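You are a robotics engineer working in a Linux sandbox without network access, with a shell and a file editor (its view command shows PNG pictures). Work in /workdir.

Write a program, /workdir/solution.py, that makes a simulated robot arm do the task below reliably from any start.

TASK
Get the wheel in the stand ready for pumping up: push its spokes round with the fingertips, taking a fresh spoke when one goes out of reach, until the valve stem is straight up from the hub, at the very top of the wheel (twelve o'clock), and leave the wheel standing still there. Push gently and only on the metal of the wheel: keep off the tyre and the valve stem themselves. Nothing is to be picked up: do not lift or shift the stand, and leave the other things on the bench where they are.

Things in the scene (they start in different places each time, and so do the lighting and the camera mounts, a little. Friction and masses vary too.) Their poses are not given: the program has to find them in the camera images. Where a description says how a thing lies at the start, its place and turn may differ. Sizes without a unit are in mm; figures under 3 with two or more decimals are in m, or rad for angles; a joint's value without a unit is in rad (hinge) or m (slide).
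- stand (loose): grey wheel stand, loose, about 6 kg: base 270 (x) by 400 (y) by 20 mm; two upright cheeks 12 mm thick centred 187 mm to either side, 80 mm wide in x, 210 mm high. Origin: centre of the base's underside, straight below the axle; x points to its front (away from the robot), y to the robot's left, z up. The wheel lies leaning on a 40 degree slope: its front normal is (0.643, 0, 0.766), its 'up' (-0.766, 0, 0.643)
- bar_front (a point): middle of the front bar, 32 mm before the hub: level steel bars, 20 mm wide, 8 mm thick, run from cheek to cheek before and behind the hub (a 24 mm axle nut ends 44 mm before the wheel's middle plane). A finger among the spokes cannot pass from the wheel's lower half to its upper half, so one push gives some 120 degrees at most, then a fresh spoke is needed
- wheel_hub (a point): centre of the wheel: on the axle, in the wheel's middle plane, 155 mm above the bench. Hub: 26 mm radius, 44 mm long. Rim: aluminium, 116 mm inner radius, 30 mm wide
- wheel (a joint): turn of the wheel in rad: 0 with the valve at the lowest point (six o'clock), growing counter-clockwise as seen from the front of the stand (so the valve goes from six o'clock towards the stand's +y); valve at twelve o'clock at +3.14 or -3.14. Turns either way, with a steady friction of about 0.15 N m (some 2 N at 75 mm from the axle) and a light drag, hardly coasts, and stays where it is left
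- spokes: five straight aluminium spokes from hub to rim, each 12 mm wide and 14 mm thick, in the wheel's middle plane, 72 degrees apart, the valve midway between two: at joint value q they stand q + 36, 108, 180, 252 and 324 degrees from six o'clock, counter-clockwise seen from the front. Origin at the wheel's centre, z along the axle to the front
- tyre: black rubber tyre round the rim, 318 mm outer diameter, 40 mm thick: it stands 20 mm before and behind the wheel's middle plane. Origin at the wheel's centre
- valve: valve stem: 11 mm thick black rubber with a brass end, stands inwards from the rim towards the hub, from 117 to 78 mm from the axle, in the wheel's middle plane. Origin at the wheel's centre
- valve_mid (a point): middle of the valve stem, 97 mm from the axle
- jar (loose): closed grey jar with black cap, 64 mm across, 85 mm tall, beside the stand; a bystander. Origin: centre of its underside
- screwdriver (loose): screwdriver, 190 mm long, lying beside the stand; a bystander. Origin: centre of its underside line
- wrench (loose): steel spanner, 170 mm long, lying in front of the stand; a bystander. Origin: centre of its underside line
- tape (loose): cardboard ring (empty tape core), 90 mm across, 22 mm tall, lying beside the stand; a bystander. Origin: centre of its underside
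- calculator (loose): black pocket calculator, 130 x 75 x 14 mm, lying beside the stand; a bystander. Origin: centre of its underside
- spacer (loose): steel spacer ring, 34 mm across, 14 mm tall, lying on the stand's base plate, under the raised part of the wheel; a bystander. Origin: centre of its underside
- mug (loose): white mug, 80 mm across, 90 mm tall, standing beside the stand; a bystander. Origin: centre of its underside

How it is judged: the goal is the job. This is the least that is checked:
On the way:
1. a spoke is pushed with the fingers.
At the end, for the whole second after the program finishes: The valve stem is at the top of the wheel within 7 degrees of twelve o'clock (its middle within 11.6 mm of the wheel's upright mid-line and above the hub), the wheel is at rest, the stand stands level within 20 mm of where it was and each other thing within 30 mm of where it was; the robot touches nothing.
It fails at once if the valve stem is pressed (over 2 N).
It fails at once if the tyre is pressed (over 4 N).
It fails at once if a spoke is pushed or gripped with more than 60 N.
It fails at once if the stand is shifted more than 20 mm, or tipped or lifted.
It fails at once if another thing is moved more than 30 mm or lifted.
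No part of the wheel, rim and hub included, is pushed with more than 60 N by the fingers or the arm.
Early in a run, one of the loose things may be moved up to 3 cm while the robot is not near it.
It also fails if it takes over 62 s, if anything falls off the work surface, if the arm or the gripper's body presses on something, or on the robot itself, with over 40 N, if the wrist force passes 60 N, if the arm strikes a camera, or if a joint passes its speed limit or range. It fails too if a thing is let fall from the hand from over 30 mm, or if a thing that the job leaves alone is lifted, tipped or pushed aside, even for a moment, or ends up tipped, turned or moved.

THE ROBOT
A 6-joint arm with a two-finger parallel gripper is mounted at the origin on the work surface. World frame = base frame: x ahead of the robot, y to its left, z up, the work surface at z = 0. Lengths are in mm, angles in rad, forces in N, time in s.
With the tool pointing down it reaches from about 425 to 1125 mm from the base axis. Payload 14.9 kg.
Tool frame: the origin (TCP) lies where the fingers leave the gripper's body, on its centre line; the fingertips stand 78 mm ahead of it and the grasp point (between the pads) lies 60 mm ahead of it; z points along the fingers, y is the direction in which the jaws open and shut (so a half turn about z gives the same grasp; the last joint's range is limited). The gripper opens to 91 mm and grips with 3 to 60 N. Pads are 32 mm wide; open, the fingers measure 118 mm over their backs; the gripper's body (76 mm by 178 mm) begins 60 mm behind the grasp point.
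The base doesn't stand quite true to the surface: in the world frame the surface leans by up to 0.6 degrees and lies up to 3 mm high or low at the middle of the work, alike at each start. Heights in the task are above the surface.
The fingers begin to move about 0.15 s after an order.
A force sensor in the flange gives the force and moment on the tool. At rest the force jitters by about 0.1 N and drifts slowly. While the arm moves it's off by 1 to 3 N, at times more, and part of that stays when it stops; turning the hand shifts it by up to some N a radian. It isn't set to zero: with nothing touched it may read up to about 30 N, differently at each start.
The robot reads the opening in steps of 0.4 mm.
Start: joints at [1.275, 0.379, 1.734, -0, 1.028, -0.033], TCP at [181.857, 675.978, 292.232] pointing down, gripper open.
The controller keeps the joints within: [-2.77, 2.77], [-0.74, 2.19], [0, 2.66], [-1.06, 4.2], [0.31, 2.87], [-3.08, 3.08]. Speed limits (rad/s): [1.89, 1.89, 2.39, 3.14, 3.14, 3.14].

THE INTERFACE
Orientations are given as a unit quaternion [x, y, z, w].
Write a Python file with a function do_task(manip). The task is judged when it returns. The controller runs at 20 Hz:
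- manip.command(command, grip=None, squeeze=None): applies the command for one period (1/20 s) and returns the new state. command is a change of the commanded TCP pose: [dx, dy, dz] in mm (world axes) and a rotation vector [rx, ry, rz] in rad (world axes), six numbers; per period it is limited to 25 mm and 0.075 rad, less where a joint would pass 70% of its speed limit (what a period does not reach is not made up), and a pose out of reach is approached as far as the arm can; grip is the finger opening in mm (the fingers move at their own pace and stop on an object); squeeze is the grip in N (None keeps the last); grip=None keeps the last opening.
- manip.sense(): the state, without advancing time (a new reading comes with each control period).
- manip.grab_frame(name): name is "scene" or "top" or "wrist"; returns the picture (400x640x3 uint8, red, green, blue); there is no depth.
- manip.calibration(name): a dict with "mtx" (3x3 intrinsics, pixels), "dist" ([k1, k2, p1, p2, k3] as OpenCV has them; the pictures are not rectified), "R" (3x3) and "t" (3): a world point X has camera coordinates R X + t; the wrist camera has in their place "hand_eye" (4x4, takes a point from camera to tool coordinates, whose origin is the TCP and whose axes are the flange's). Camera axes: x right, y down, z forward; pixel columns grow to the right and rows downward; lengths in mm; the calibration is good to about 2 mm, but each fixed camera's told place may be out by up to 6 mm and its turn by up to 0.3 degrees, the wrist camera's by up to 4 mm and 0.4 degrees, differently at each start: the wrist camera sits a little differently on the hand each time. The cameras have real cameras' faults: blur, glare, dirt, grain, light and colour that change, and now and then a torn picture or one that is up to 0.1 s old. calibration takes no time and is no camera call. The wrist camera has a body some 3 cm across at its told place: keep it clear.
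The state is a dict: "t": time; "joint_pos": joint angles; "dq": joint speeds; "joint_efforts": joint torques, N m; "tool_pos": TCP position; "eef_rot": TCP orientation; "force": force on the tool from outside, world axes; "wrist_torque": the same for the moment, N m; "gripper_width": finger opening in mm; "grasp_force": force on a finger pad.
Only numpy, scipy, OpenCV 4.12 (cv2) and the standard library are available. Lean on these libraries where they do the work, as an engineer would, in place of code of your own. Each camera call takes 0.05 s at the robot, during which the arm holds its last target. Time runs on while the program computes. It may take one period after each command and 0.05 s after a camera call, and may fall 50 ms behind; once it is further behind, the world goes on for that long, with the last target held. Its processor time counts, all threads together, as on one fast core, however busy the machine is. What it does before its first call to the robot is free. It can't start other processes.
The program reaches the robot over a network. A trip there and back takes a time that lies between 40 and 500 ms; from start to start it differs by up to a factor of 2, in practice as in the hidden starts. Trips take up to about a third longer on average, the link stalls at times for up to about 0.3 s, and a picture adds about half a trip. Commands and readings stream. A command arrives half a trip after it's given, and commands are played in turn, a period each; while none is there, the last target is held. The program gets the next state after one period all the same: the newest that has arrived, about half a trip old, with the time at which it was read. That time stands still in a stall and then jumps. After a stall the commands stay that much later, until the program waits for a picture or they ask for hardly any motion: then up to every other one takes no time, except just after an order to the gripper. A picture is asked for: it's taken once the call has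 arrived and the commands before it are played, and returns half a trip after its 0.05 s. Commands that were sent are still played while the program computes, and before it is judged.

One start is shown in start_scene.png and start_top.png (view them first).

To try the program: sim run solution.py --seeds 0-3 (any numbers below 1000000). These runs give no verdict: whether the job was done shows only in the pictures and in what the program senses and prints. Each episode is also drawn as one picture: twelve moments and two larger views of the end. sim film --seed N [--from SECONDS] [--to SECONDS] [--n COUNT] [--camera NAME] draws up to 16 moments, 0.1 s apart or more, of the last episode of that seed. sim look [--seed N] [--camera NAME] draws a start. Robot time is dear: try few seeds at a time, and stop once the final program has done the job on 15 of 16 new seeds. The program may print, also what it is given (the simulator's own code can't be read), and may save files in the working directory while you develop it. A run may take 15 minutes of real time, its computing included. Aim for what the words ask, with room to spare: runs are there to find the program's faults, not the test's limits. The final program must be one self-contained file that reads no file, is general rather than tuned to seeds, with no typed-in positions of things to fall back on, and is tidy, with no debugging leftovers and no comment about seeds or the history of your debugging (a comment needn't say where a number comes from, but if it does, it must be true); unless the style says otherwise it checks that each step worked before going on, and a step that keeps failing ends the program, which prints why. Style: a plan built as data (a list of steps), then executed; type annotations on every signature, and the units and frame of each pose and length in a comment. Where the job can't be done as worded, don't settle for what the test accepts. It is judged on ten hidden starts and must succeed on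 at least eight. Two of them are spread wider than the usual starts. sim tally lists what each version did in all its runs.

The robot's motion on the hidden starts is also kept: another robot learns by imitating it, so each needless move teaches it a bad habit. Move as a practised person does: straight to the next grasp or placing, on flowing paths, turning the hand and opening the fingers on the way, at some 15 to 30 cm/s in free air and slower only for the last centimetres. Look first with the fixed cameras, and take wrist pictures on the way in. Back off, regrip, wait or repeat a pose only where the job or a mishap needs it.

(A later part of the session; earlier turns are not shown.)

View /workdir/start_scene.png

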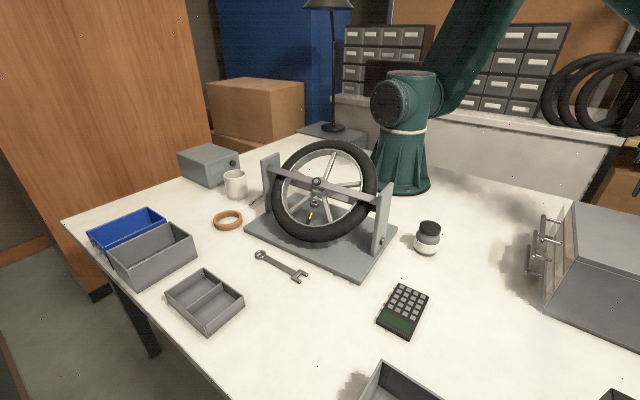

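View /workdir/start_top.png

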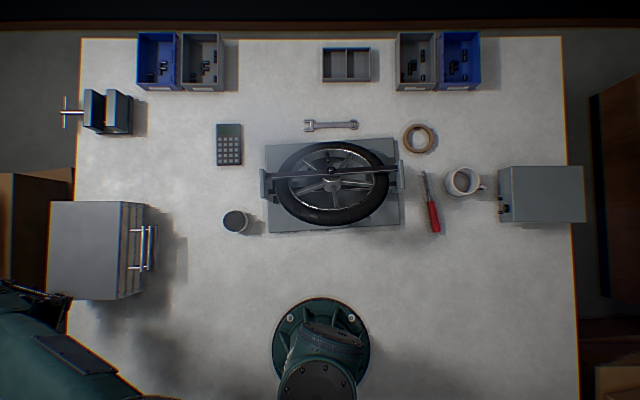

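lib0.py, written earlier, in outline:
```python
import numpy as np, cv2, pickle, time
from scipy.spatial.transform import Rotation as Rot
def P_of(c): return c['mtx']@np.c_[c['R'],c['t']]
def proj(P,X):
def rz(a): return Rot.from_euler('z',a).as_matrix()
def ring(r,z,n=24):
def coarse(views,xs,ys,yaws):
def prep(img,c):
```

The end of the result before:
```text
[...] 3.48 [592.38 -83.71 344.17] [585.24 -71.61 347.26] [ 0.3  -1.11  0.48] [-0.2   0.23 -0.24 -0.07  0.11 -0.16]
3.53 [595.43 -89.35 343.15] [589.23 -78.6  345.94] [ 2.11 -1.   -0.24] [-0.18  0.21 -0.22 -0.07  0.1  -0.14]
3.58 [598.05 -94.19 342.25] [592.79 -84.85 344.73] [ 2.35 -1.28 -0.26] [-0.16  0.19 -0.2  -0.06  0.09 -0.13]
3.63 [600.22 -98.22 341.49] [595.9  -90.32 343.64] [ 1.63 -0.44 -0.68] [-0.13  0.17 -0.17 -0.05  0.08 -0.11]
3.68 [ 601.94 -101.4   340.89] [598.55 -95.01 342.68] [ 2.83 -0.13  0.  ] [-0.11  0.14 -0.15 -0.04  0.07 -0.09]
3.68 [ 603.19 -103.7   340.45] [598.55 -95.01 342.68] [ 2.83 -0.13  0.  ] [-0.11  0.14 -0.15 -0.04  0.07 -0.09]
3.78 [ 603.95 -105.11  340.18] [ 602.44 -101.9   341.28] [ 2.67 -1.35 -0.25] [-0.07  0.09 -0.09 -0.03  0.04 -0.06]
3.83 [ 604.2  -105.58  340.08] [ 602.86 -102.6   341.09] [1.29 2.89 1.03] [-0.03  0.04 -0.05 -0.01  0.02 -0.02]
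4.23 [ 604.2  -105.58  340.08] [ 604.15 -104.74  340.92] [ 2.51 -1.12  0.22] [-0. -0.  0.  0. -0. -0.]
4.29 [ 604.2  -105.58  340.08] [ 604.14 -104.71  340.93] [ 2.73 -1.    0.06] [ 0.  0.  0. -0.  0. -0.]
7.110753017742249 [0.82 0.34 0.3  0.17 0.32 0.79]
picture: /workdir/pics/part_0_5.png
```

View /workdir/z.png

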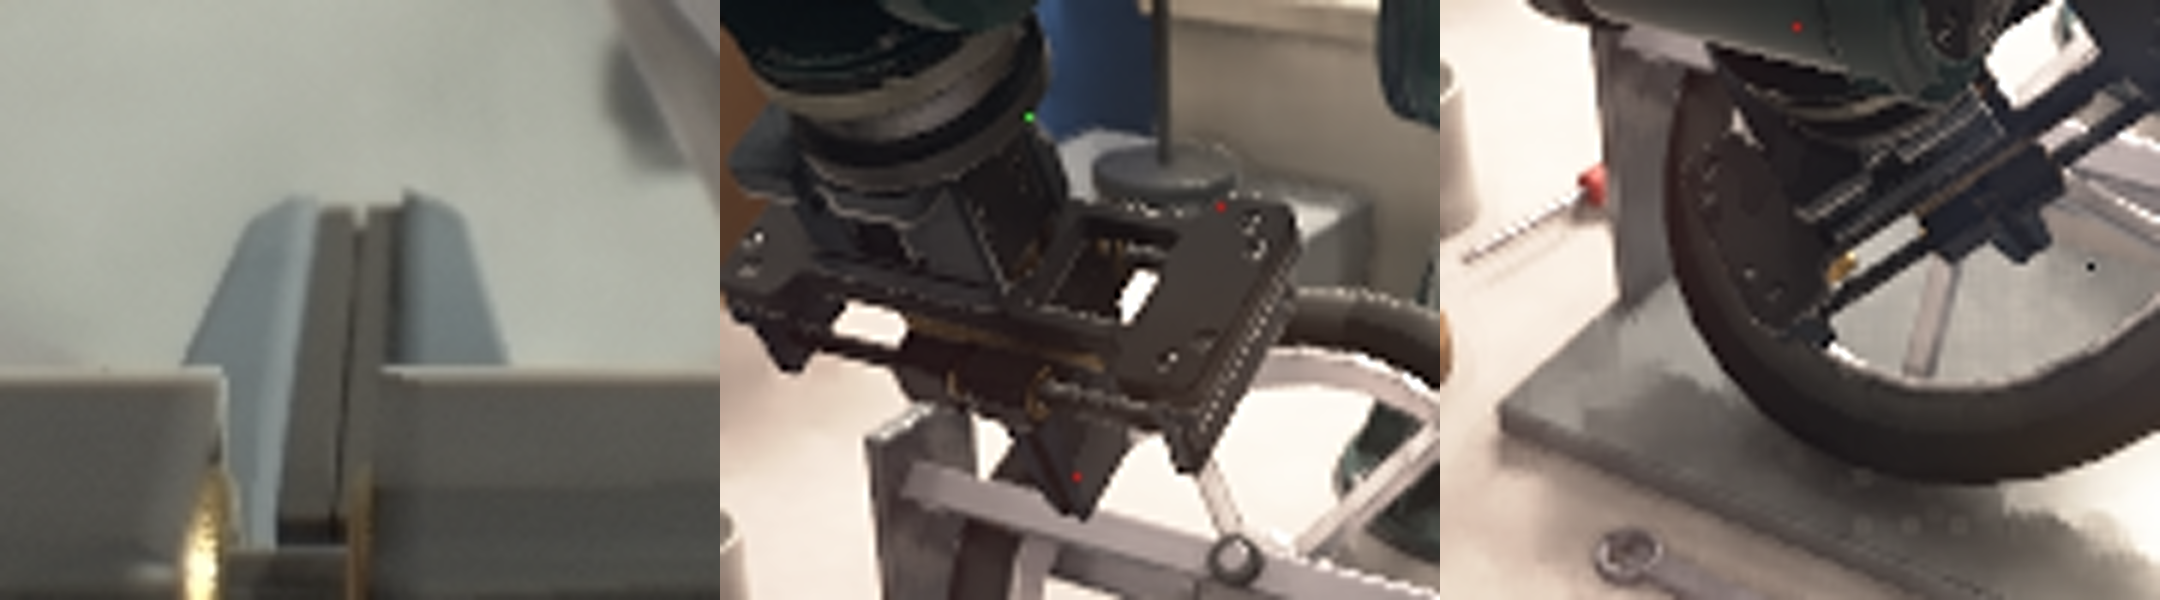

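```bash
cd /workdir; cat > vision.py <<'E'
"""Turn the wheel in the stand by its spokes until the valve is at twelve o'clock.

Lengths are in mm, angles in rad, forces in N and times in s.
World frame: the robot's base frame.
Wheel frame: fixed to the stand, origin at the hub, x towards six o'clock, y along the
stand's +y, z along the axle to the front. Angles about the axle count from x towards y.
"""
from __future__ import annotations

from dataclasses import dataclass, replace
from typing import Any, Sequence

import cv2
import numpy as np
from scipy.ndimage import convolve1d, gaussian_filter1d
from scipy.spatial.transform import Rotation, Slerp

Array = np.ndarray
DEG = np.pi / 180

# The wheel and its stand (mm and rad, wheel frame unless noted).
HUB_HEIGHT = 155.0  # above the bench
LEAN = Rotation.from_euler("y", 40 * DEG)  # wheel axes to stand axes
TYRE_RADIUS, TYRE_TUBE = 139.0, 20.0  # radii of the tyre's centre line and cross-section
RIM_OUTER, RIM_FRONT = 121.0, 15.0  # radius and z of the edge where rim meets tyre
BAR_HALF_WIDTH, BAR_FRONT = 10.0, 36.0
SPOKE_HALF_WIDTH, SPOKE_FRONT = 6.0, 7.0
SPOKE_PITCH = 72 * DEG

HAND_ROW = 218  # the hand hides the wrist picture below this pixel row


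class StepFailed(Exception):
    """A step did not have the effect it should have had."""


def wrap(angle: Any, period: float = 2 * np.pi) -> Any:
    """The angle (rad) brought into plus or minus half a period."""
    return (angle + period / 2) % period - period / 2


def polar(angle: Any, radius: Any, z: Any, side: Any = 0.0) -> Array:
    """Points (mm, wheel frame) `radius` along the ray at `angle` and `side` to its left."""
    cos, sin = np.cos(angle), np.sin(angle)
    return np.stack(np.broadcast_arrays(radius * cos - side * sin, radius * sin + side * cos, z), -1)


# ---------------------------------------------------------------- seeing

@dataclass(frozen=True)
class Stand:
    """Pose of the wheel frame."""
    hub: Array  # mm, world frame
    axes: Rotation  # wheel axes to world axes

    def to_world(self, points: Array) -> Array:
        """Points (mm) from the wheel frame to the world frame."""
        return points @ self.axes.as_matrix().T + self.hub

    def to_wheel(self, points: Array) -> Array:
        """Points (mm) from the world frame to the wheel frame."""
        return (points - self.hub) @ self.axes.as_matrix()


@dataclass(frozen=True)
class View:
    """A rectified picture and the camera that took it."""
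    shade: Array  # log brightness
    yellow: Array  # log of red and green over blue
    lens: Array  # 3x3, takes a ray in world axes to homogeneous pixels
    eye: Array  # camera centre, mm, world frame
    rows: int  # usable pixel rows, from the top

    def project(self, points: Array) -> Array:
        """Pixels of points (mm, world frame)."""
        rays = (points - self.eye) @ self.lens.T
        return rays[..., :2] / rays[..., 2:]

    def contains(self, pixels: Array) -> Array:
        """Which pixels lie in the usable part of the picture."""
        return np.all((pixels > 4) & (pixels < (self.shade.shape[1] - 5, self.rows - 5)), -1)


def make_view(picture: Array, calibration: dict, state: dict) -> View:
    """Prepare a picture; `state` gives the tool pose at which a wrist picture was taken."""
    mtx = np.asarray(calibration["mtx"])
    if "hand_eye" in calibration:
        hand_eye = np.asarray(calibration["hand_eye"])
        tool = Rotation.from_quat(state["eef_rot"]).as_matrix()
        to_camera = (tool @ hand_eye[:3, :3]).T
        eye, rows = state["tool_pos"] + tool @ hand_eye[:3, 3], HAND_ROW
    else:
        to_camera = np.asarray(calibration["R"])
        eye, rows = -to_camera.T @ calibration["t"], len(picture)
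    rgb = cv2.undistort(picture, mtx, np.asarray(calibration["dist"])).astype(np.float32)
    red, green, blue = cv2.split(cv2.GaussianBlur(rgb, (0, 0), 0.8) + 15)
    return View(np.log(red + green + blue), np.log((red + green) / blue), mtx @ to_camera, eye, rows)


def sample(image: Array, pixels: Array) -> Array:
    """Interpolated values of the image at an array of pixels."""
    grid = pixels.reshape(len(pixels), -1, 2).astype(np.float32)
    values = cv2.remap(image, grid, None, cv2.INTER_LINEAR, borderMode=cv2.BORDER_REPLICATE)
    return values.reshape(pixels.shape[:-1])


def clear_of_bar(eye: Array, points: Array) -> Array:
    """Which points the front bar does not hide from the eye (both mm, wheel frame)."""
    share = (BAR_FRONT - 4 - points[..., 2]) / (eye[2] - points[..., 2])
    return np.abs(points[..., 0] + share * (eye[0] - points[..., 0])) > BAR_HALF_WIDTH + 6


def search_stand(views: Sequence[View], around: Stand, shifts: Array, turns: Array) -> Stand:
    """The pose at which the tyre shows best as a dark ring.

    Tries all `shifts` (mm, world x and y) and `turns` (rad, about world z) of `around`.
    """
    angles = np.arange(24) * 15 * DEG
    rings = np.stack([polar(angles, radius, 5.0) for radius in (TYRE_RADIUS, 108.0, 172.0)])
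    hubs = around.hub + np.stack(np.meshgrid(shifts, shifts, 0.0), -1).reshape(-1, 3)
    best_score, best = -np.inf, around
    for turn in turns:
        axes = Rotation.from_euler("z", turn) * around.axes
        points = hubs[:, None, None] + rings @ axes.as_matrix().T
        scores = np.zeros(len(hubs))
        for view in views:
            pixels = view.project(points)
            shade = sample(view.shade, pixels)
            contrast = np.clip(np.minimum(shade[:, 1], shade[:, 2]) - shade[:, 0], -0.5, 0.5)
            scores += (contrast * view.contains(pixels[:, 0])).mean(1)
        if scores.max() > best_score:
            best_score, best = scores.max(), Stand(hubs[scores.argmax()], axes)
    return best


def model_edges(eye: Array) -> tuple[Array, Array, Array]:
    """Edges of tyre, rim and front bar as seen from `eye` (mm, wheel frame).

    Returns points (mm, wheel frame), their tangents, and whether the picture gets
    brighter (1) or darker (-1) outwards across each, or may do either (0).
    """
    angles = np.arange(90) * 4 * DEG
    along = polar(angles, 0.0, 0.0, 1.0)
    outward = polar(angles, 1.0, 0.0) @ eye - TYRE_RADIUS
    bearing = np.arctan2(eye[2], outward)
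    graze = np.arccos(TYRE_TUBE / np.hypot(eye[2], outward))
    outer, inner = (polar(angles, TYRE_RADIUS + TYRE_TUBE * np.cos(a), TYRE_TUBE * np.sin(a))
                    for a in (bearing - graze, bearing + graze))
    rim_shows = ((RIM_OUTER - TYRE_RADIUS) * np.cos(bearing + graze)
                 + RIM_FRONT * np.sin(bearing + graze)) > TYRE_TUBE
    inner[rim_shows] = polar(angles, RIM_OUTER, RIM_FRONT)[rim_shows]
    tyre = np.concatenate([outer, inner])
    shows = clear_of_bar(eye, tyre)
    bar = np.array([(x, side * y, BAR_FRONT) for x in (-BAR_HALF_WIDTH, BAR_HALF_WIDTH)
                    for side in (-1, 1) for y in range(35, 176, 7)])
    return (np.concatenate([tyre[shows], bar]),
            np.concatenate([np.tile(along, (2, 1))[shows], np.tile([0, 1, 0], (len(bar), 1))]),
            np.concatenate([np.repeat([1, -1], len(angles))[shows], np.zeros(len(bar))]))


def match_edges(view: View, stand: Stand, reach: float) -> tuple[Array, Array, Array]:
    """Look for each model edge within `reach` (mm) across it.

    Returns the misses (pixels), the edges' strengths (0 to 1), and the pixels that each
    moves per shift (mm) and turn (rad) of the stand in world axes.
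    """
    points, tangents, polarity = model_edges(stand.to_wheel(view.eye))
    world = stand.to_world(points)
    pixels = view.project(world)
    normals = (view.project(stand.to_world(points + tangents)) - pixels)[:, ::-1] * (-1, 1)
    normals /= np.linalg.norm(normals, axis=1, keepdims=True)
    span = max(reach * np.linalg.norm(np.cross(view.lens[0], view.lens[2]))
               / np.linalg.norm(stand.hub - view.eye), 2.0)  # pixels
    offsets = np.linspace(-span, span, 41)
    probes = pixels[:, None] + offsets[:, None] * normals[:, None]
    slope = sample(view.shade, probes + normals[:, None]) - sample(view.shade, probes - normals[:, None])
    slope = np.where(polarity[:, None] == 0, np.abs(slope), slope * polarity[:, None])
    found = (slope * (1 - 0.4 * (offsets / span) ** 2)).argmax(1)
    per_shift = np.stack([((view.project(world + step) - pixels) * normals).sum(1) for step in np.eye(3)], 1)
    jacobian = np.hstack([per_shift, np.cross(world - stand.hub, per_shift)])
    inside = view.contains(pixels)
    return offsets[found][inside], np.clip(slope.max(1) / 0.15, 0, 1)[inside], jacobian[inside]


def fit_stand(views: Sequence[View], stand: Stand) -> tuple[Stand, list[View]]:
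    """Fit the model to the pictures' edges, letting each camera's told place be a little out.

    Returns the stand and the views with their cameras' places corrected.
    """
    slips = np.zeros((len(views), 3))  # camera place corrections, mm, world axes
    # Expected spread of: hub x, y, z (mm); tilt about x, y and turn about z (rad); slips (mm).
    prior = np.r_[100, 100, 2.5, 0.4 * DEG, 0.4 * DEG, 1, np.full(slips.size, 3.0)] ** -2.0
    moved = list(views)
    for reach in (16, 16, 12, 12, 8, 8, 5, 5, 4, 4):
        tilt = np.cross([0, 0, 1], (stand.axes * LEAN.inv()).apply([0, 0, 1]))
        normal = np.diag(prior)
        pull = -prior * np.r_[0, 0, stand.hub[2] - HUB_HEIGHT, tilt, slips.ravel()]
        matched = []
        for index, view in enumerate(moved):
            misses, strength, jacobian = match_edges(view, stand, reach)
            rows = np.hstack([jacobian, np.kron(np.eye(len(views))[index], -jacobian[:, :3])])
            weights = 0.3 * strength / (1 + (4 * misses / reach) ** 2)
            normal += rows.T @ (rows * weights[:, None])
            pull += rows.T @ (weights * misses)
            matched.append(np.sum((np.abs(misses) < 1.5) & (strength > 0.3)) / max(len(misses), 60))
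        step = np.linalg.solve(normal, pull)
        stand = Stand(stand.hub + step[:3], Rotation.from_rotvec(step[3:6]) * stand.axes)
        slips += step[6:].reshape(-1, 3)
        moved = [replace(view, eye=view.eye + slip) for view, slip in zip(views, slips)]
    print('matched',np.round(matched,2),slips.round(1).tolist()) #DBG
    if np.mean(matched) < 0.5:
        raise StepFailed(f"only {np.mean(matched):.0%} of the wheel's outline is found in the pictures")
    return stand, moved


def spoke_evidence(view: View, stand: Stand, angles: Array) -> Array:
    """For each angle (rad, wheel frame), how much of a spoke's two edges shows there."""
    sides = np.add.outer([-SPOKE_HALF_WIDTH, SPOKE_HALF_WIDTH], [-1.0, 1.0])
    radii = np.linspace(36, 108, 36)
    points = polar(angles[:, None, None, None], radii[:, None, None], SPOKE_FRONT, sides)
    pixels = view.project(stand.to_world(points))
    shows = (view.contains(pixels) & clear_of_bar(stand.to_wheel(view.eye), points)).all(-1)
    shade = sample(view.shade, pixels)
    steps = ((shade[..., 1] - shade[..., 0]) * shows).reshape(len(angles), 4, -1, 2).mean(2)
    return np.tanh(np.abs(steps) / 0.1).mean((1, 2))


def valve_evidence(view: View, stand: Stand, angles: Array) -> Array:
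    """For each angle (rad, wheel frame), how well a brass end on a black stem shows there."""
    evidence = np.zeros(len(angles))
    for image, radii in ((view.yellow, np.linspace(80, 93, 8)), (-0.5 * view.shade, np.linspace(99, 110, 8))):
        points = polar(angles[:, None, None], radii[:, None], 0.0, np.array([0.0, -12.0, 12.0]))
        pixels = view.project(stand.to_world(points))
        shows = (view.contains(pixels) & clear_of_bar(stand.to_wheel(view.eye), points)).all(-1)
        values = sample(image, pixels)
        evidence += ((values[..., 0] - values[..., 1:].max(-1)) * shows).mean(1)
    return evidence


def read_valve(views: Sequence[View], stand: Stand, expected: float | None = None) -> float:
    """The valve's angle (rad, wheel frame), measured on the spokes.

    Of the five gaps it takes the one in which the valve shows, or, where the valve
    may be out of sight, the one nearest to the `expected` angle.
    """
    angles = np.arange(720) * 0.5 * DEG
    spokes = sum(spoke_evidence(view, stand, angles) for view in views).reshape(5, -1).sum(0)
    spokes = gaussian_filter1d(spokes, 1.5, mode="wrap")
    print('spokes',(spokes.max()-np.median(spokes)).round(2),(np.roll(spokes,-spokes.argmax())[10:-10].max()-np.median(spokes)).round(2)) #DBG
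    if spokes.max() - np.median(spokes) < 0.4:
        raise StepFailed("the spokes cannot be made out")
    gaps = wrap(angles[spokes.argmax()] + (np.arange(5) + 0.5) * SPOKE_PITCH)
    if expected is not None:
        return float(gaps[np.abs(wrap(gaps - expected)).argmin()])
    valve = sum(np.max([valve_evidence(view, stand, gaps + slack) for slack in (-2 * DEG, 0, 2 * DEG)], 0)
                for view in views)
    print('valve',valve.round(2)) #DBG
    second, first = np.sort(valve)[-2:]
    if first - max(second, 0) < 0.12:
        raise StepFailed("the valve cannot be made out")
    return float(gaps[valve.argmax()])
E
cat > t3.py <<'E'
from vision import *
import pickle,glob,time
np.set_printoptions(precision=2,suppress=True,linewidth=160)
def show(s): return s.hub,np.degrees((s.axes*LEAN.inv()).as_euler('ZYX'))
def rect(v,s,q):
    g=np.arange(-190,190,.8);P=np.stack(np.broadcast_arrays(g[:,None],g[None],15.),-1)
    im=np.exp(sample(v.shade,v.project(s.to_world(P))))/3-15;im=cv2.cvtColor(np.clip(im,0,255).astype(np.uint8),cv2.COLOR_GRAY2BGR)
    e=s.to_wheel(v.eye);p=np.r_[model_edges(e)[0],polar(q+(np.arange(5)[:,None,None]+.5)*SPOKE_PITCH,np.array([40,70,100.])[:,None],7,np.array([-6,6.])).reshape(-1,3),polar(q,np.array([78,96,116.]),0)]
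    p=p+(e-p)*((15-p[:,2])/(e[2]-p[:,2]))[:,None]
    for x,y,_ in p: cv2.circle(im,(round((y+190)/.8),round((x+190)/.8)),1,(0,0,255),-1)
    return im
if __name__=='__main__':
  ims=[]
  for f in sorted(glob.glob('d/p*.pkl')):
    d=pickle.load(open(f,'rb'));t=time.time();print(f)
    V=[make_view(d[n],d['c'+n],d['s']) for n in('scene','top')]
    s=search_stand(V,Stand(np.array([600,0,155.]),LEAN),np.arange(-300,301,15.),np.arange(-50,51,10)*DEG)
    s=search_stand(V,s,np.arange(-15,16,5.),np.arange(-12,13,3)*DEG);print(show(s),time.time()-t)
    s,V=fit_stand(V,s);q=read_valve(V,s);print('FIX',show(s),q/DEG,time.time()-t)
    ims+=[rect(v,s,q) for v in V]
    for sh in d.get('shots',[]):
        t=time.time();V=[make_view(sh['wrist'],d['cwrist'],sh['swrist'])]
        w=search_stand(V,s,np.arange(-42,43,6.),np.arange(-8,9,4)*DEG)
        w,V=fit_stand(V,w);q2=read_valve(V,w,q);print('  W',show(w),q2/DEG,time.time()-t);ims.append(rect(V[0],w,q2))
  cv2.imwrite('z.png',cv2.vconcat([cv2.hconcat(ims[i:i+4]) for i in range(0,len(ims),4)]))
E
OMP_NUM_THREADS=1 python3 t3.py
cat > t4.py <<'E'
from lib0 import *
from scipy.optimize import least_squares
L=[s for k in (83993,41596) for p,q,s in pickle.load(open(f'd/p{k}.pkl','rb'))['log']]
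Q=np.array([s['joint_pos'] for s in L]);P=np.array([s['tool_pos'] for s in L]);Z=Rot.from_quat([s['eef_rot'] for s in L]).apply([0,0,1])
def f(x):
    a,h,l1,l2,o,d,l3=x
    r=a+l1*np.sin(Q[:,1])+l2*np.sin(Q[:,1]+Q[:,2])-o*np.cos(Q[:,1]+Q[:,2]);z=h+l1*np.cos(Q[:,1])+l2*np.cos(Q[:,1]+Q[:,2])+o*np.sin(Q[:,1]+Q[:,2])
    return (np.c_[r*np.cos(Q[:,0])-d*np.sin(Q[:,0]),r*np.sin(Q[:,0])+d*np.cos(Q[:,0]),z]+l3*Z-P).ravel()
r=least_squares(f,[0,300,500,500,0,20,250]);print(r.x,np.abs(r.fun).max())
E
python3 t4.py
```

View /workdir/z.png

```text
d/p14922.pkl
(array([495., -75., 155.]), array([0., 0., 0.])) 0.2758333683013916
matched [0.82 0.82] [[3.7, 0.7, -1.0], [-3.7, -0.7, 0.3]]
spokes 3.08 1.68
valve [-0.01 -0.05 -0.03 -0.05  1.39]
FIX (array([491.17, -65.8 , 155.51]), array([-0.26, -0.04,  0.3 ])) 32.500000000000014 0.36324191093444824
d/p41596.pkl
(array([445., -50., 155.]), array([-20.,   0.,   0.])) 0.18686866760253906
matched [0.83 0.84] [[-0.0, 2.9, 1.2], [0.0, -2.9, 1.2]]
spokes 2.2 1.72
valve [ 0.   -0.07 -0.02 -0.11  1.18]
FIX (array([440.65, -41.82, 153.36]), array([-20.92,  -0.02,   0.19])) 10.500000000000059 0.2679107189178467
matched [0.3] [[0.0, 0.0, -3.6]]
[ 6.8687524e-12  3.1810000e+02  5.5080000e+02  6.0390000e+02
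 -4.1400000e+01  2.3300000e+01  1.9046200e+02] 1.028865881380625e-11
Traceback (most recent call last):
  File "/workdir/t3.py", line 24, in <module>
    w,V=fit_stand(V,w);q2=read_valve(V,w,q);print('  W',show(w),q2/DEG,time.time()-t);ims.append(rect(V[0],w,q2))
        ~~~~~~~~~^^^^^
  File "/workdir/vision.py", line 212, in fit_stand
    raise StepFailed(f"only {np.mean(matched):.0%} of the wheel's outline is found in the pictures")
vision.StepFailed: only 30% of the wheel's outline is found in the pictures
```

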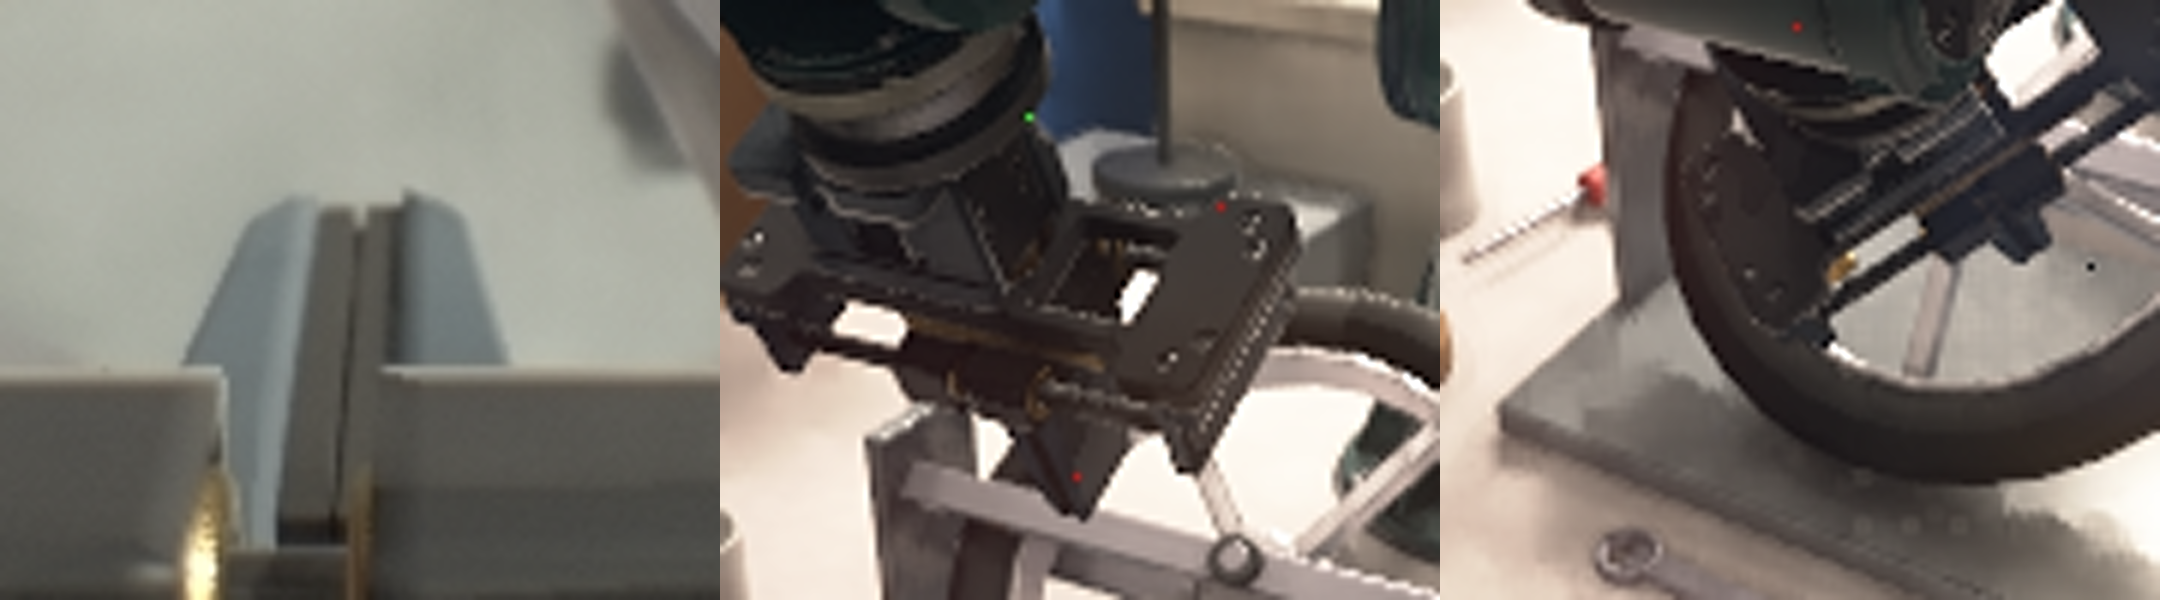

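```bash
cd /workdir; sed -i 's/if np.mean(matched) < 0.5/if np.mean(matched) < 0.0/' vision.py; sed -i 's/w,V=fit_stand(V,w);/print("  c",show(w));w,V=fit_stand(V,w);/' t3.py; OMP_NUM_THREADS=1 python3 t3.py
```

View /workdir/z.png

```text
d/p14922.pkl
(array([495., -75., 155.]), array([0., 0., 0.])) 0.23479461669921875
matched [0.82 0.82] [[3.7, 0.7, -1.0], [-3.7, -0.7, 0.3]]
spokes 3.08 1.68
valve [-0.01 -0.05 -0.03 -0.05  1.39]
FIX (array([491.17, -65.8 , 155.51]), array([-0.26, -0.04,  0.3 ])) 32.500000000000014 0.32395386695861816
d/p41596.pkl
(array([445., -50., 155.]), array([-20.,   0.,   0.])) 0.19827938079833984
matched [0.83 0.84] [[-0.0, 2.9, 1.2], [0.0, -2.9, 1.2]]
spokes 2.2 1.72
valve [ 0.   -0.07 -0.02 -0.11  1.18]
FIX (array([440.65, -41.82, 153.36]), array([-20.92,  -0.02,   0.19])) 10.500000000000059 0.28177762031555176
  c (array([440.65, -53.82, 153.36]), array([-28.92,  -0.02,   0.19]))
matched [0.3] [[0.0, 0.0, -3.6]]
spokes 0.76 0.72
  W (array([446.86, -49.54, 157.51]), array([-28.08,   0.04,   0.11])) 7.500000000000043 0.06011247634887695
  c (array([434.65, -41.82, 153.36]), array([-12.92,  -0.02,   0.19]))
matched [0.21] [[0.0, -0.0, -4.7]]
spokes 1.01 0.69
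  W (array([436.59, -39.47, 158.29]), array([-13.97,  -0.29,   0.02])) 1.9999999999999774 0.061731576919555664
  c (array([434.65, -41.82, 153.36]), array([-24.92,  -0.02,   0.19]))
matched [0.69] [[-0.0, 0.0, 1.1]]
spokes 0.81 0.72
  W (array([435.58, -44.27, 154.21]), array([-20.37,  -0.17,  -0.06])) 3.000000000000017 0.054715633392333984
  c (array([446.65, -53.82, 153.36]), array([-28.92,  -0.02,   0.19]))
matched [0.51] [[0.0, 0.0, 0.3]]
spokes 0.56 0.38
  W (array([436.95, -59.03, 154.79]), array([-38.27,   0.13,  -0.01])) 0.0 0.061754703521728516
d/p83993.pkl
(array([475.,  40., 155.]), array([6., 0., 0.])) 0.16088652610778809
matched [0.86 0.84] [[2.5, 2.5, -1.2], [-2.5, -2.5, 2.0]]
spokes 2.39 1.1
valve [-0.01  0.04 -0.07  0.15  1.78]
FIX (array([463.07,  42.93, 154.4 ]), array([ 5.25, -0.11,  0.34])) -29.499999999999996 0.24643158912658691
  c (array([469.07,  54.93, 154.4 ]), array([13.25, -0.11,  0.34]))
matched [0.33] [[-0.0, 0.0, -2.2]]
spokes 0.73 0.6
  W (array([476.03,  52.33, 156.56]), array([12.11, -0.29,  0.03])) -32.999999999999986 0.058309078216552734
  c (array([469.07,  36.93, 154.4 ]), array([-2.75, -0.11,  0.34]))
matched [0.23] [[0.0, 0.0, 2.0]]
spokes 1.09 1.03
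  W (array([464.84,  34.18, 153.6 ]), array([-2.98, -0.11,  0.04])) -26.49999999999998 0.05892014503479004
  c (array([463.07,  30.93, 154.4 ]), array([ 1.25, -0.11,  0.34]))
matched [0.63] [[0.0, -0.0, -1.9]]
spokes 1.39 0.38
  W (array([469.34,  37.3 , 156.33]), array([ 5.5 , -0.13, -0.02])) -29.00000000000003 0.0572819709777832
  c (array([469.07,  30.93, 154.4 ]), array([-2.75, -0.11,  0.34]))
matched [0.54] [[-0.0, 0.0, 3.7]]
spokes 2.03 0.54
  W (array([465.25,  41.23, 152.45]), array([ 4.87, -0.07,  0.01])) -29.00000000000003 0.04443717002868652
d/p93076.pkl
(array([530.,   0., 155.]), array([13.,  0.,  0.])) 0.22687792778015137
matched [0.82 0.85] [[-2.6, 5.4, 3.2], [2.6, -5.4, 1.3]]
spokes 2.2 1.16
valve [-0.03 -0.16  0.04 -0.02  1.62]
FIX (array([529.22,   5.83, 151.91]), array([11.17, -0.04,  0.27])) -19.500000000000007 0.30060505867004395
```

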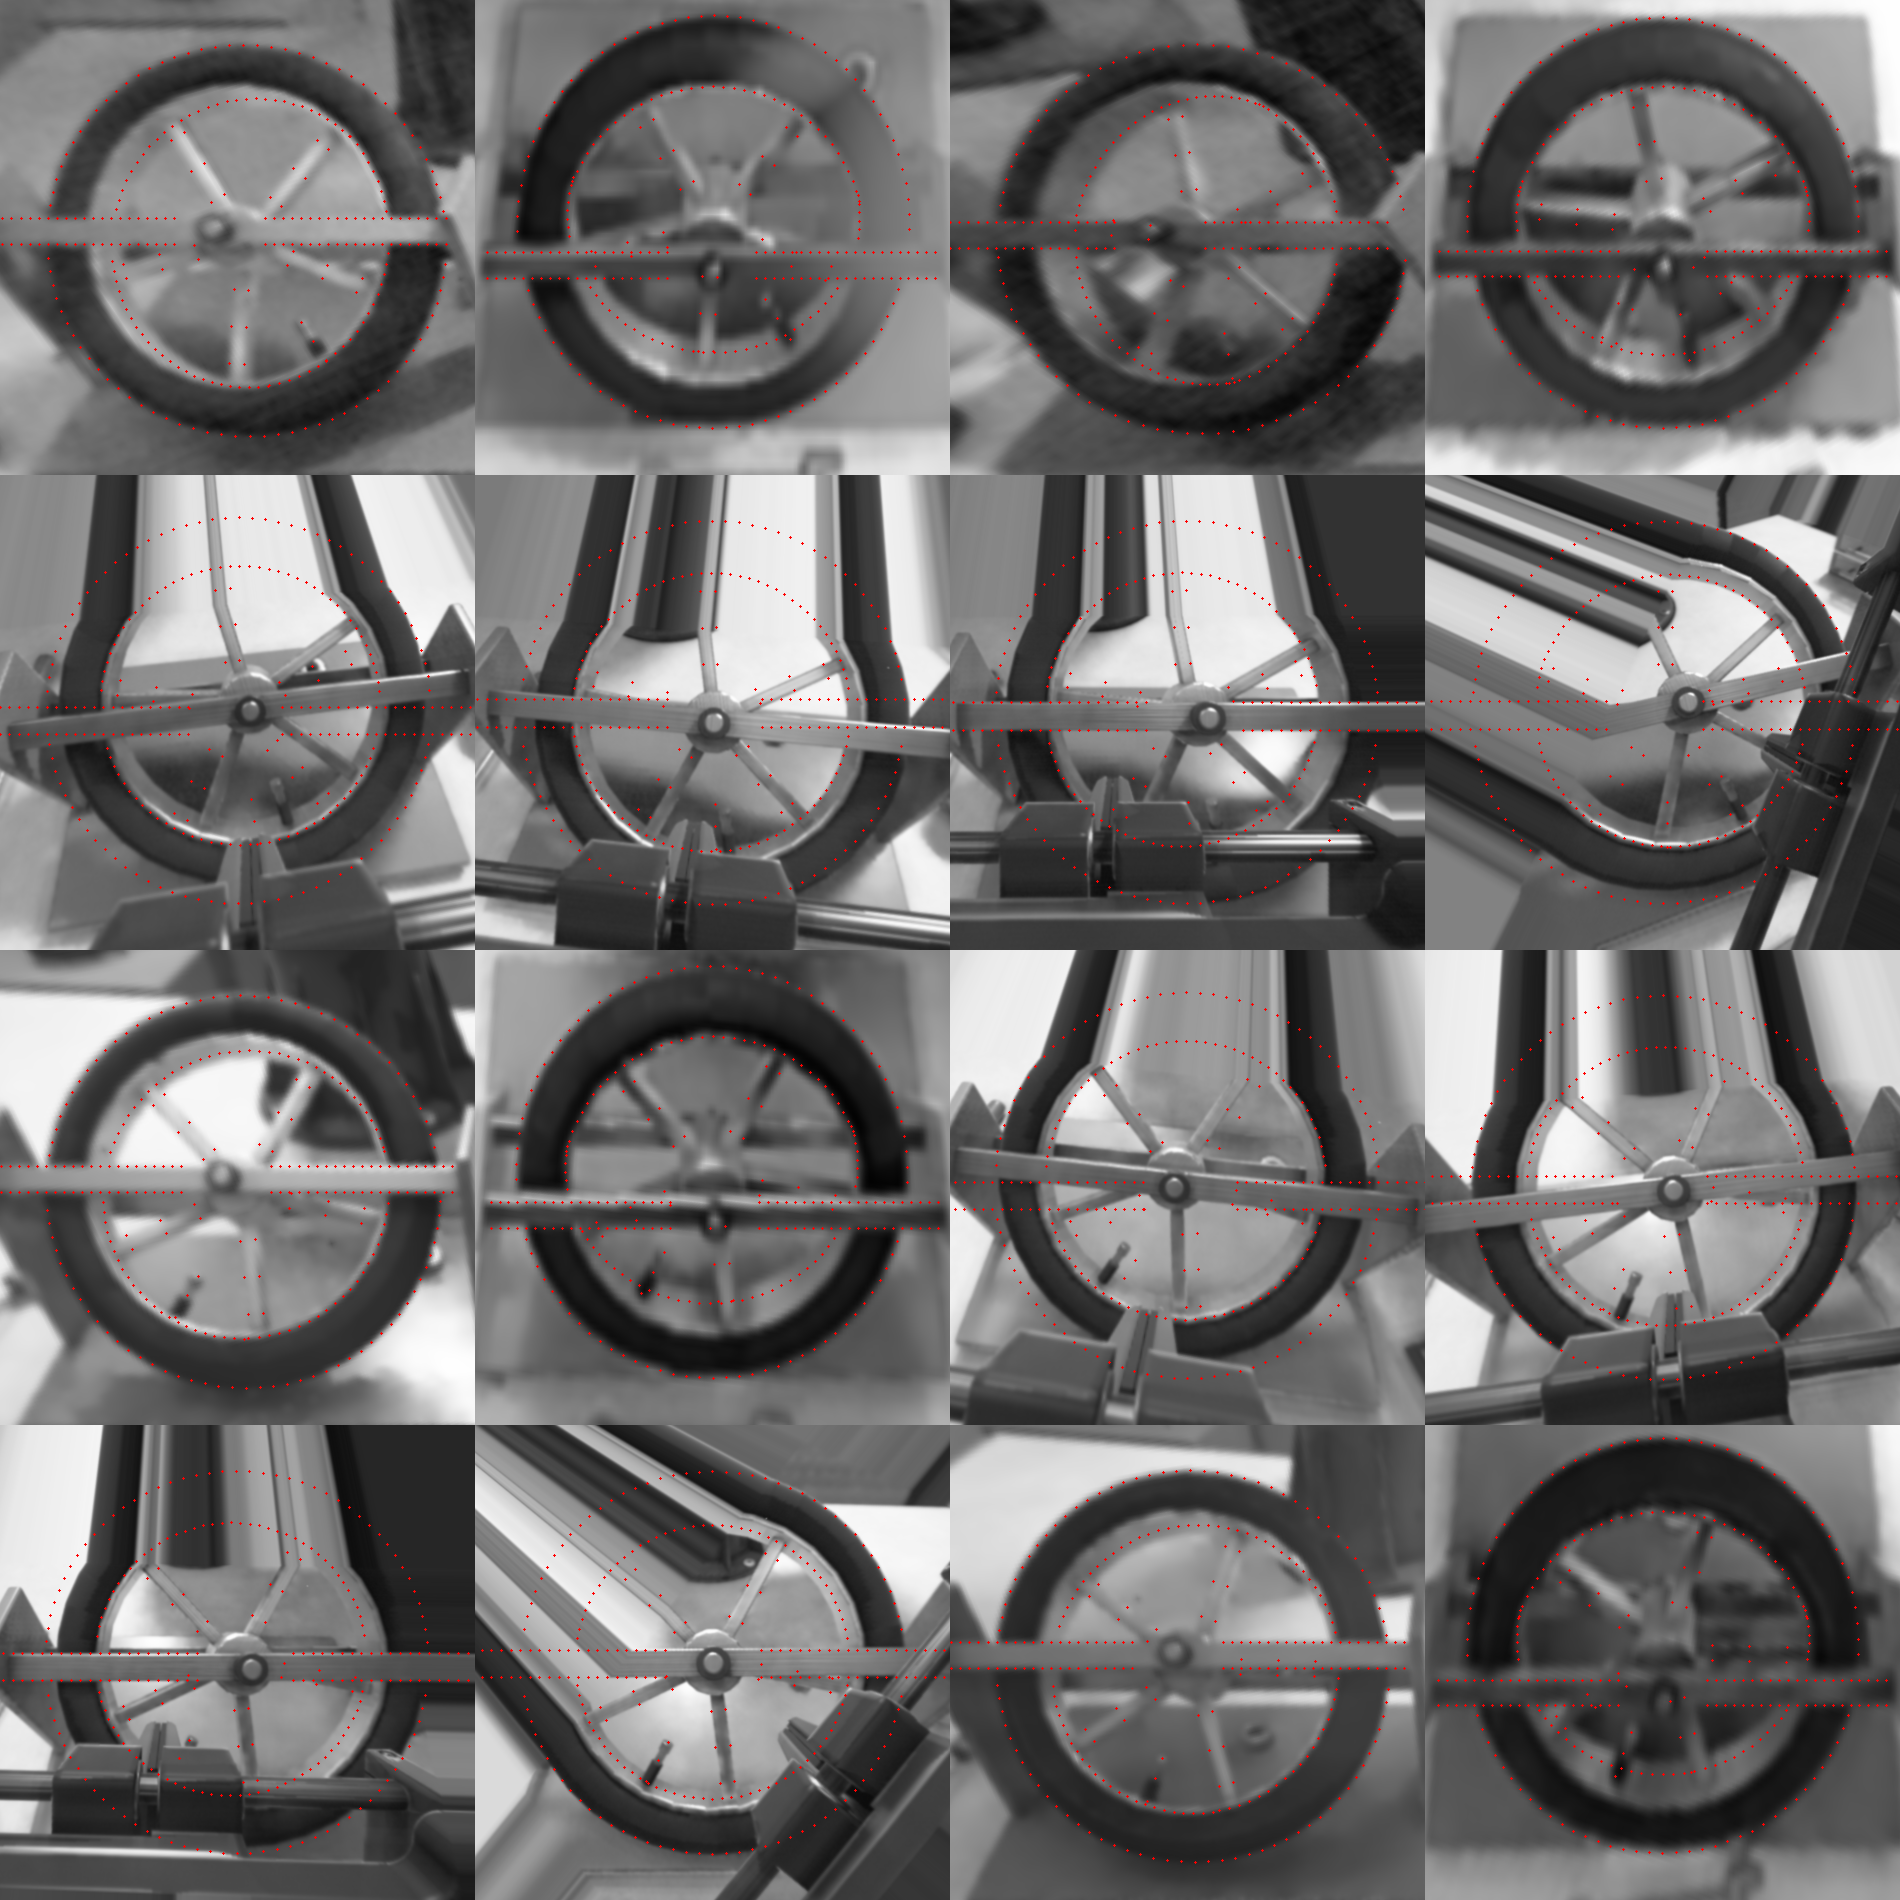

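```bash
cd /workdir; python3 - <<'E'
s=open('vision.py').read()
a=s.index('    outer, inner = (polar');b=s.index('    tyre = np.concatenate([outer')
s=s[:a]+'''    outer, inner = (polar(angles, TYRE_RADIUS + TYRE_TUBE * np.cos(a), TYRE_TUBE * np.sin(a))
                    for a in (bearing - graze, bearing + graze))
    rim_shows = bearing + graze > RIM_EMERGES
    inner[rim_shows] = polar(angles, RIM_OUTER, RIM_FRONT)[rim_shows]
'''+s[b:]
s=s.replace('BAR_HALF_WIDTH, BAR_FRONT =',"RIM_EMERGES = 110 * DEG  # a line of sight grazing the tyre further round than this meets the rim\nBAR_HALF_WIDTH, BAR_FRONT =",1)
open('vision.py','w').write(s)
E
sed -i 's/np.arange(-8,9,4)\*DEG/[0]/' t3.py
python3 - <<'E'
s=open('/workdir/t3.py').read()
s=s.replace("ims.append(rect(V[0],w,q2))","ims.append(rect(V[0],w,q2));p,_,pol=model_edges(w.to_wheel(V[0].eye));pol=pol[V[0].contains(V[0].project(w.to_world(p)))];m=match_edges(V[0],w,5)[0];print('   res',[np.percentile(m[pol==k],[20,50,80]) for k in(1,-1,0)])")
open('/workdir/t3.py','w').write(s)
E
OMP_NUM_THREADS=1 python3 t3.py
```

View /workdir/z.png

```text
d/p14922.pkl
(array([495., -75., 155.]), array([0., 0., 0.])) 0.21394658088684082
matched [0.95 0.94] [[3.8, 0.8, -1.5], [-3.8, -0.8, 1.0]]
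spokes 3.14 1.69
valve [-0.01 -0.05 -0.02 -0.06  1.34]
FIX (array([490.65, -65.66, 155.34]), array([-0.25,  0.13,  0.27])) 32.500000000000014 0.29830479621887207
d/p41596.pkl
(array([445., -50., 155.]), array([-20.,   0.,   0.])) 0.19510960578918457
matched [0.88 0.97] [[-0.4, 3.0, -0.0], [0.4, -3.0, 2.2]]
spokes 2.16 1.83
valve [ 0.   -0.08 -0.02 -0.09  1.2 ]
FIX (array([440.33, -41.58, 153.48]), array([-20.83,   0.28,   0.06])) 12.000000000000068 0.2845728397369385
  c (array([434.33, -47.58, 153.48]), array([-20.83,   0.28,   0.06]))
matched [0.88] [[-0.0, -0.0, 1.6]]
spokes 1.9 0.53
  W (array([437.37, -36.28, 153.92]), array([-20.54,   0.01,   0.03])) 11.499999999999996 0.044512033462524414
   res [array([-1.06, -0.53, -0.05]), array([-0.37,  0.26,  0.79]), array([-1.32,  0.26,  1.06])]
  c (array([458.33, -47.58, 153.48]), array([-20.83,   0.28,   0.06]))
matched [0.33] [[-0.0, 0.0, 1.1]]
spokes 0.26 0.25
Traceback (most recent call last):
  File "/workdir/t3.py", line 24, in <module>
    print("  c",show(w));w,V=fit_stand(V,w);q2=read_valve(V,w,q);print('  W',show(w),q2/DEG,time.time()-t);ims.append(rect(V[0],w,q2));p,_,pol=model_edges(w.to_wheel(V[0].eye));pol=pol[V[0].contains(V[0].project(w.to_world(p)))];m=match_edges(V[0],w,5)[0];print('   res',[np.percentile(m[pol==k],[20,50,80]) for k in(1,-1,0)])
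                                               ~~~~~~~~~~^^^^^^^
  File "/workdir/vision.py", line 251, in read_valve
    raise StepFailed("the spokes cannot be made out")
vision.StepFailed: the spokes cannot be made out
```

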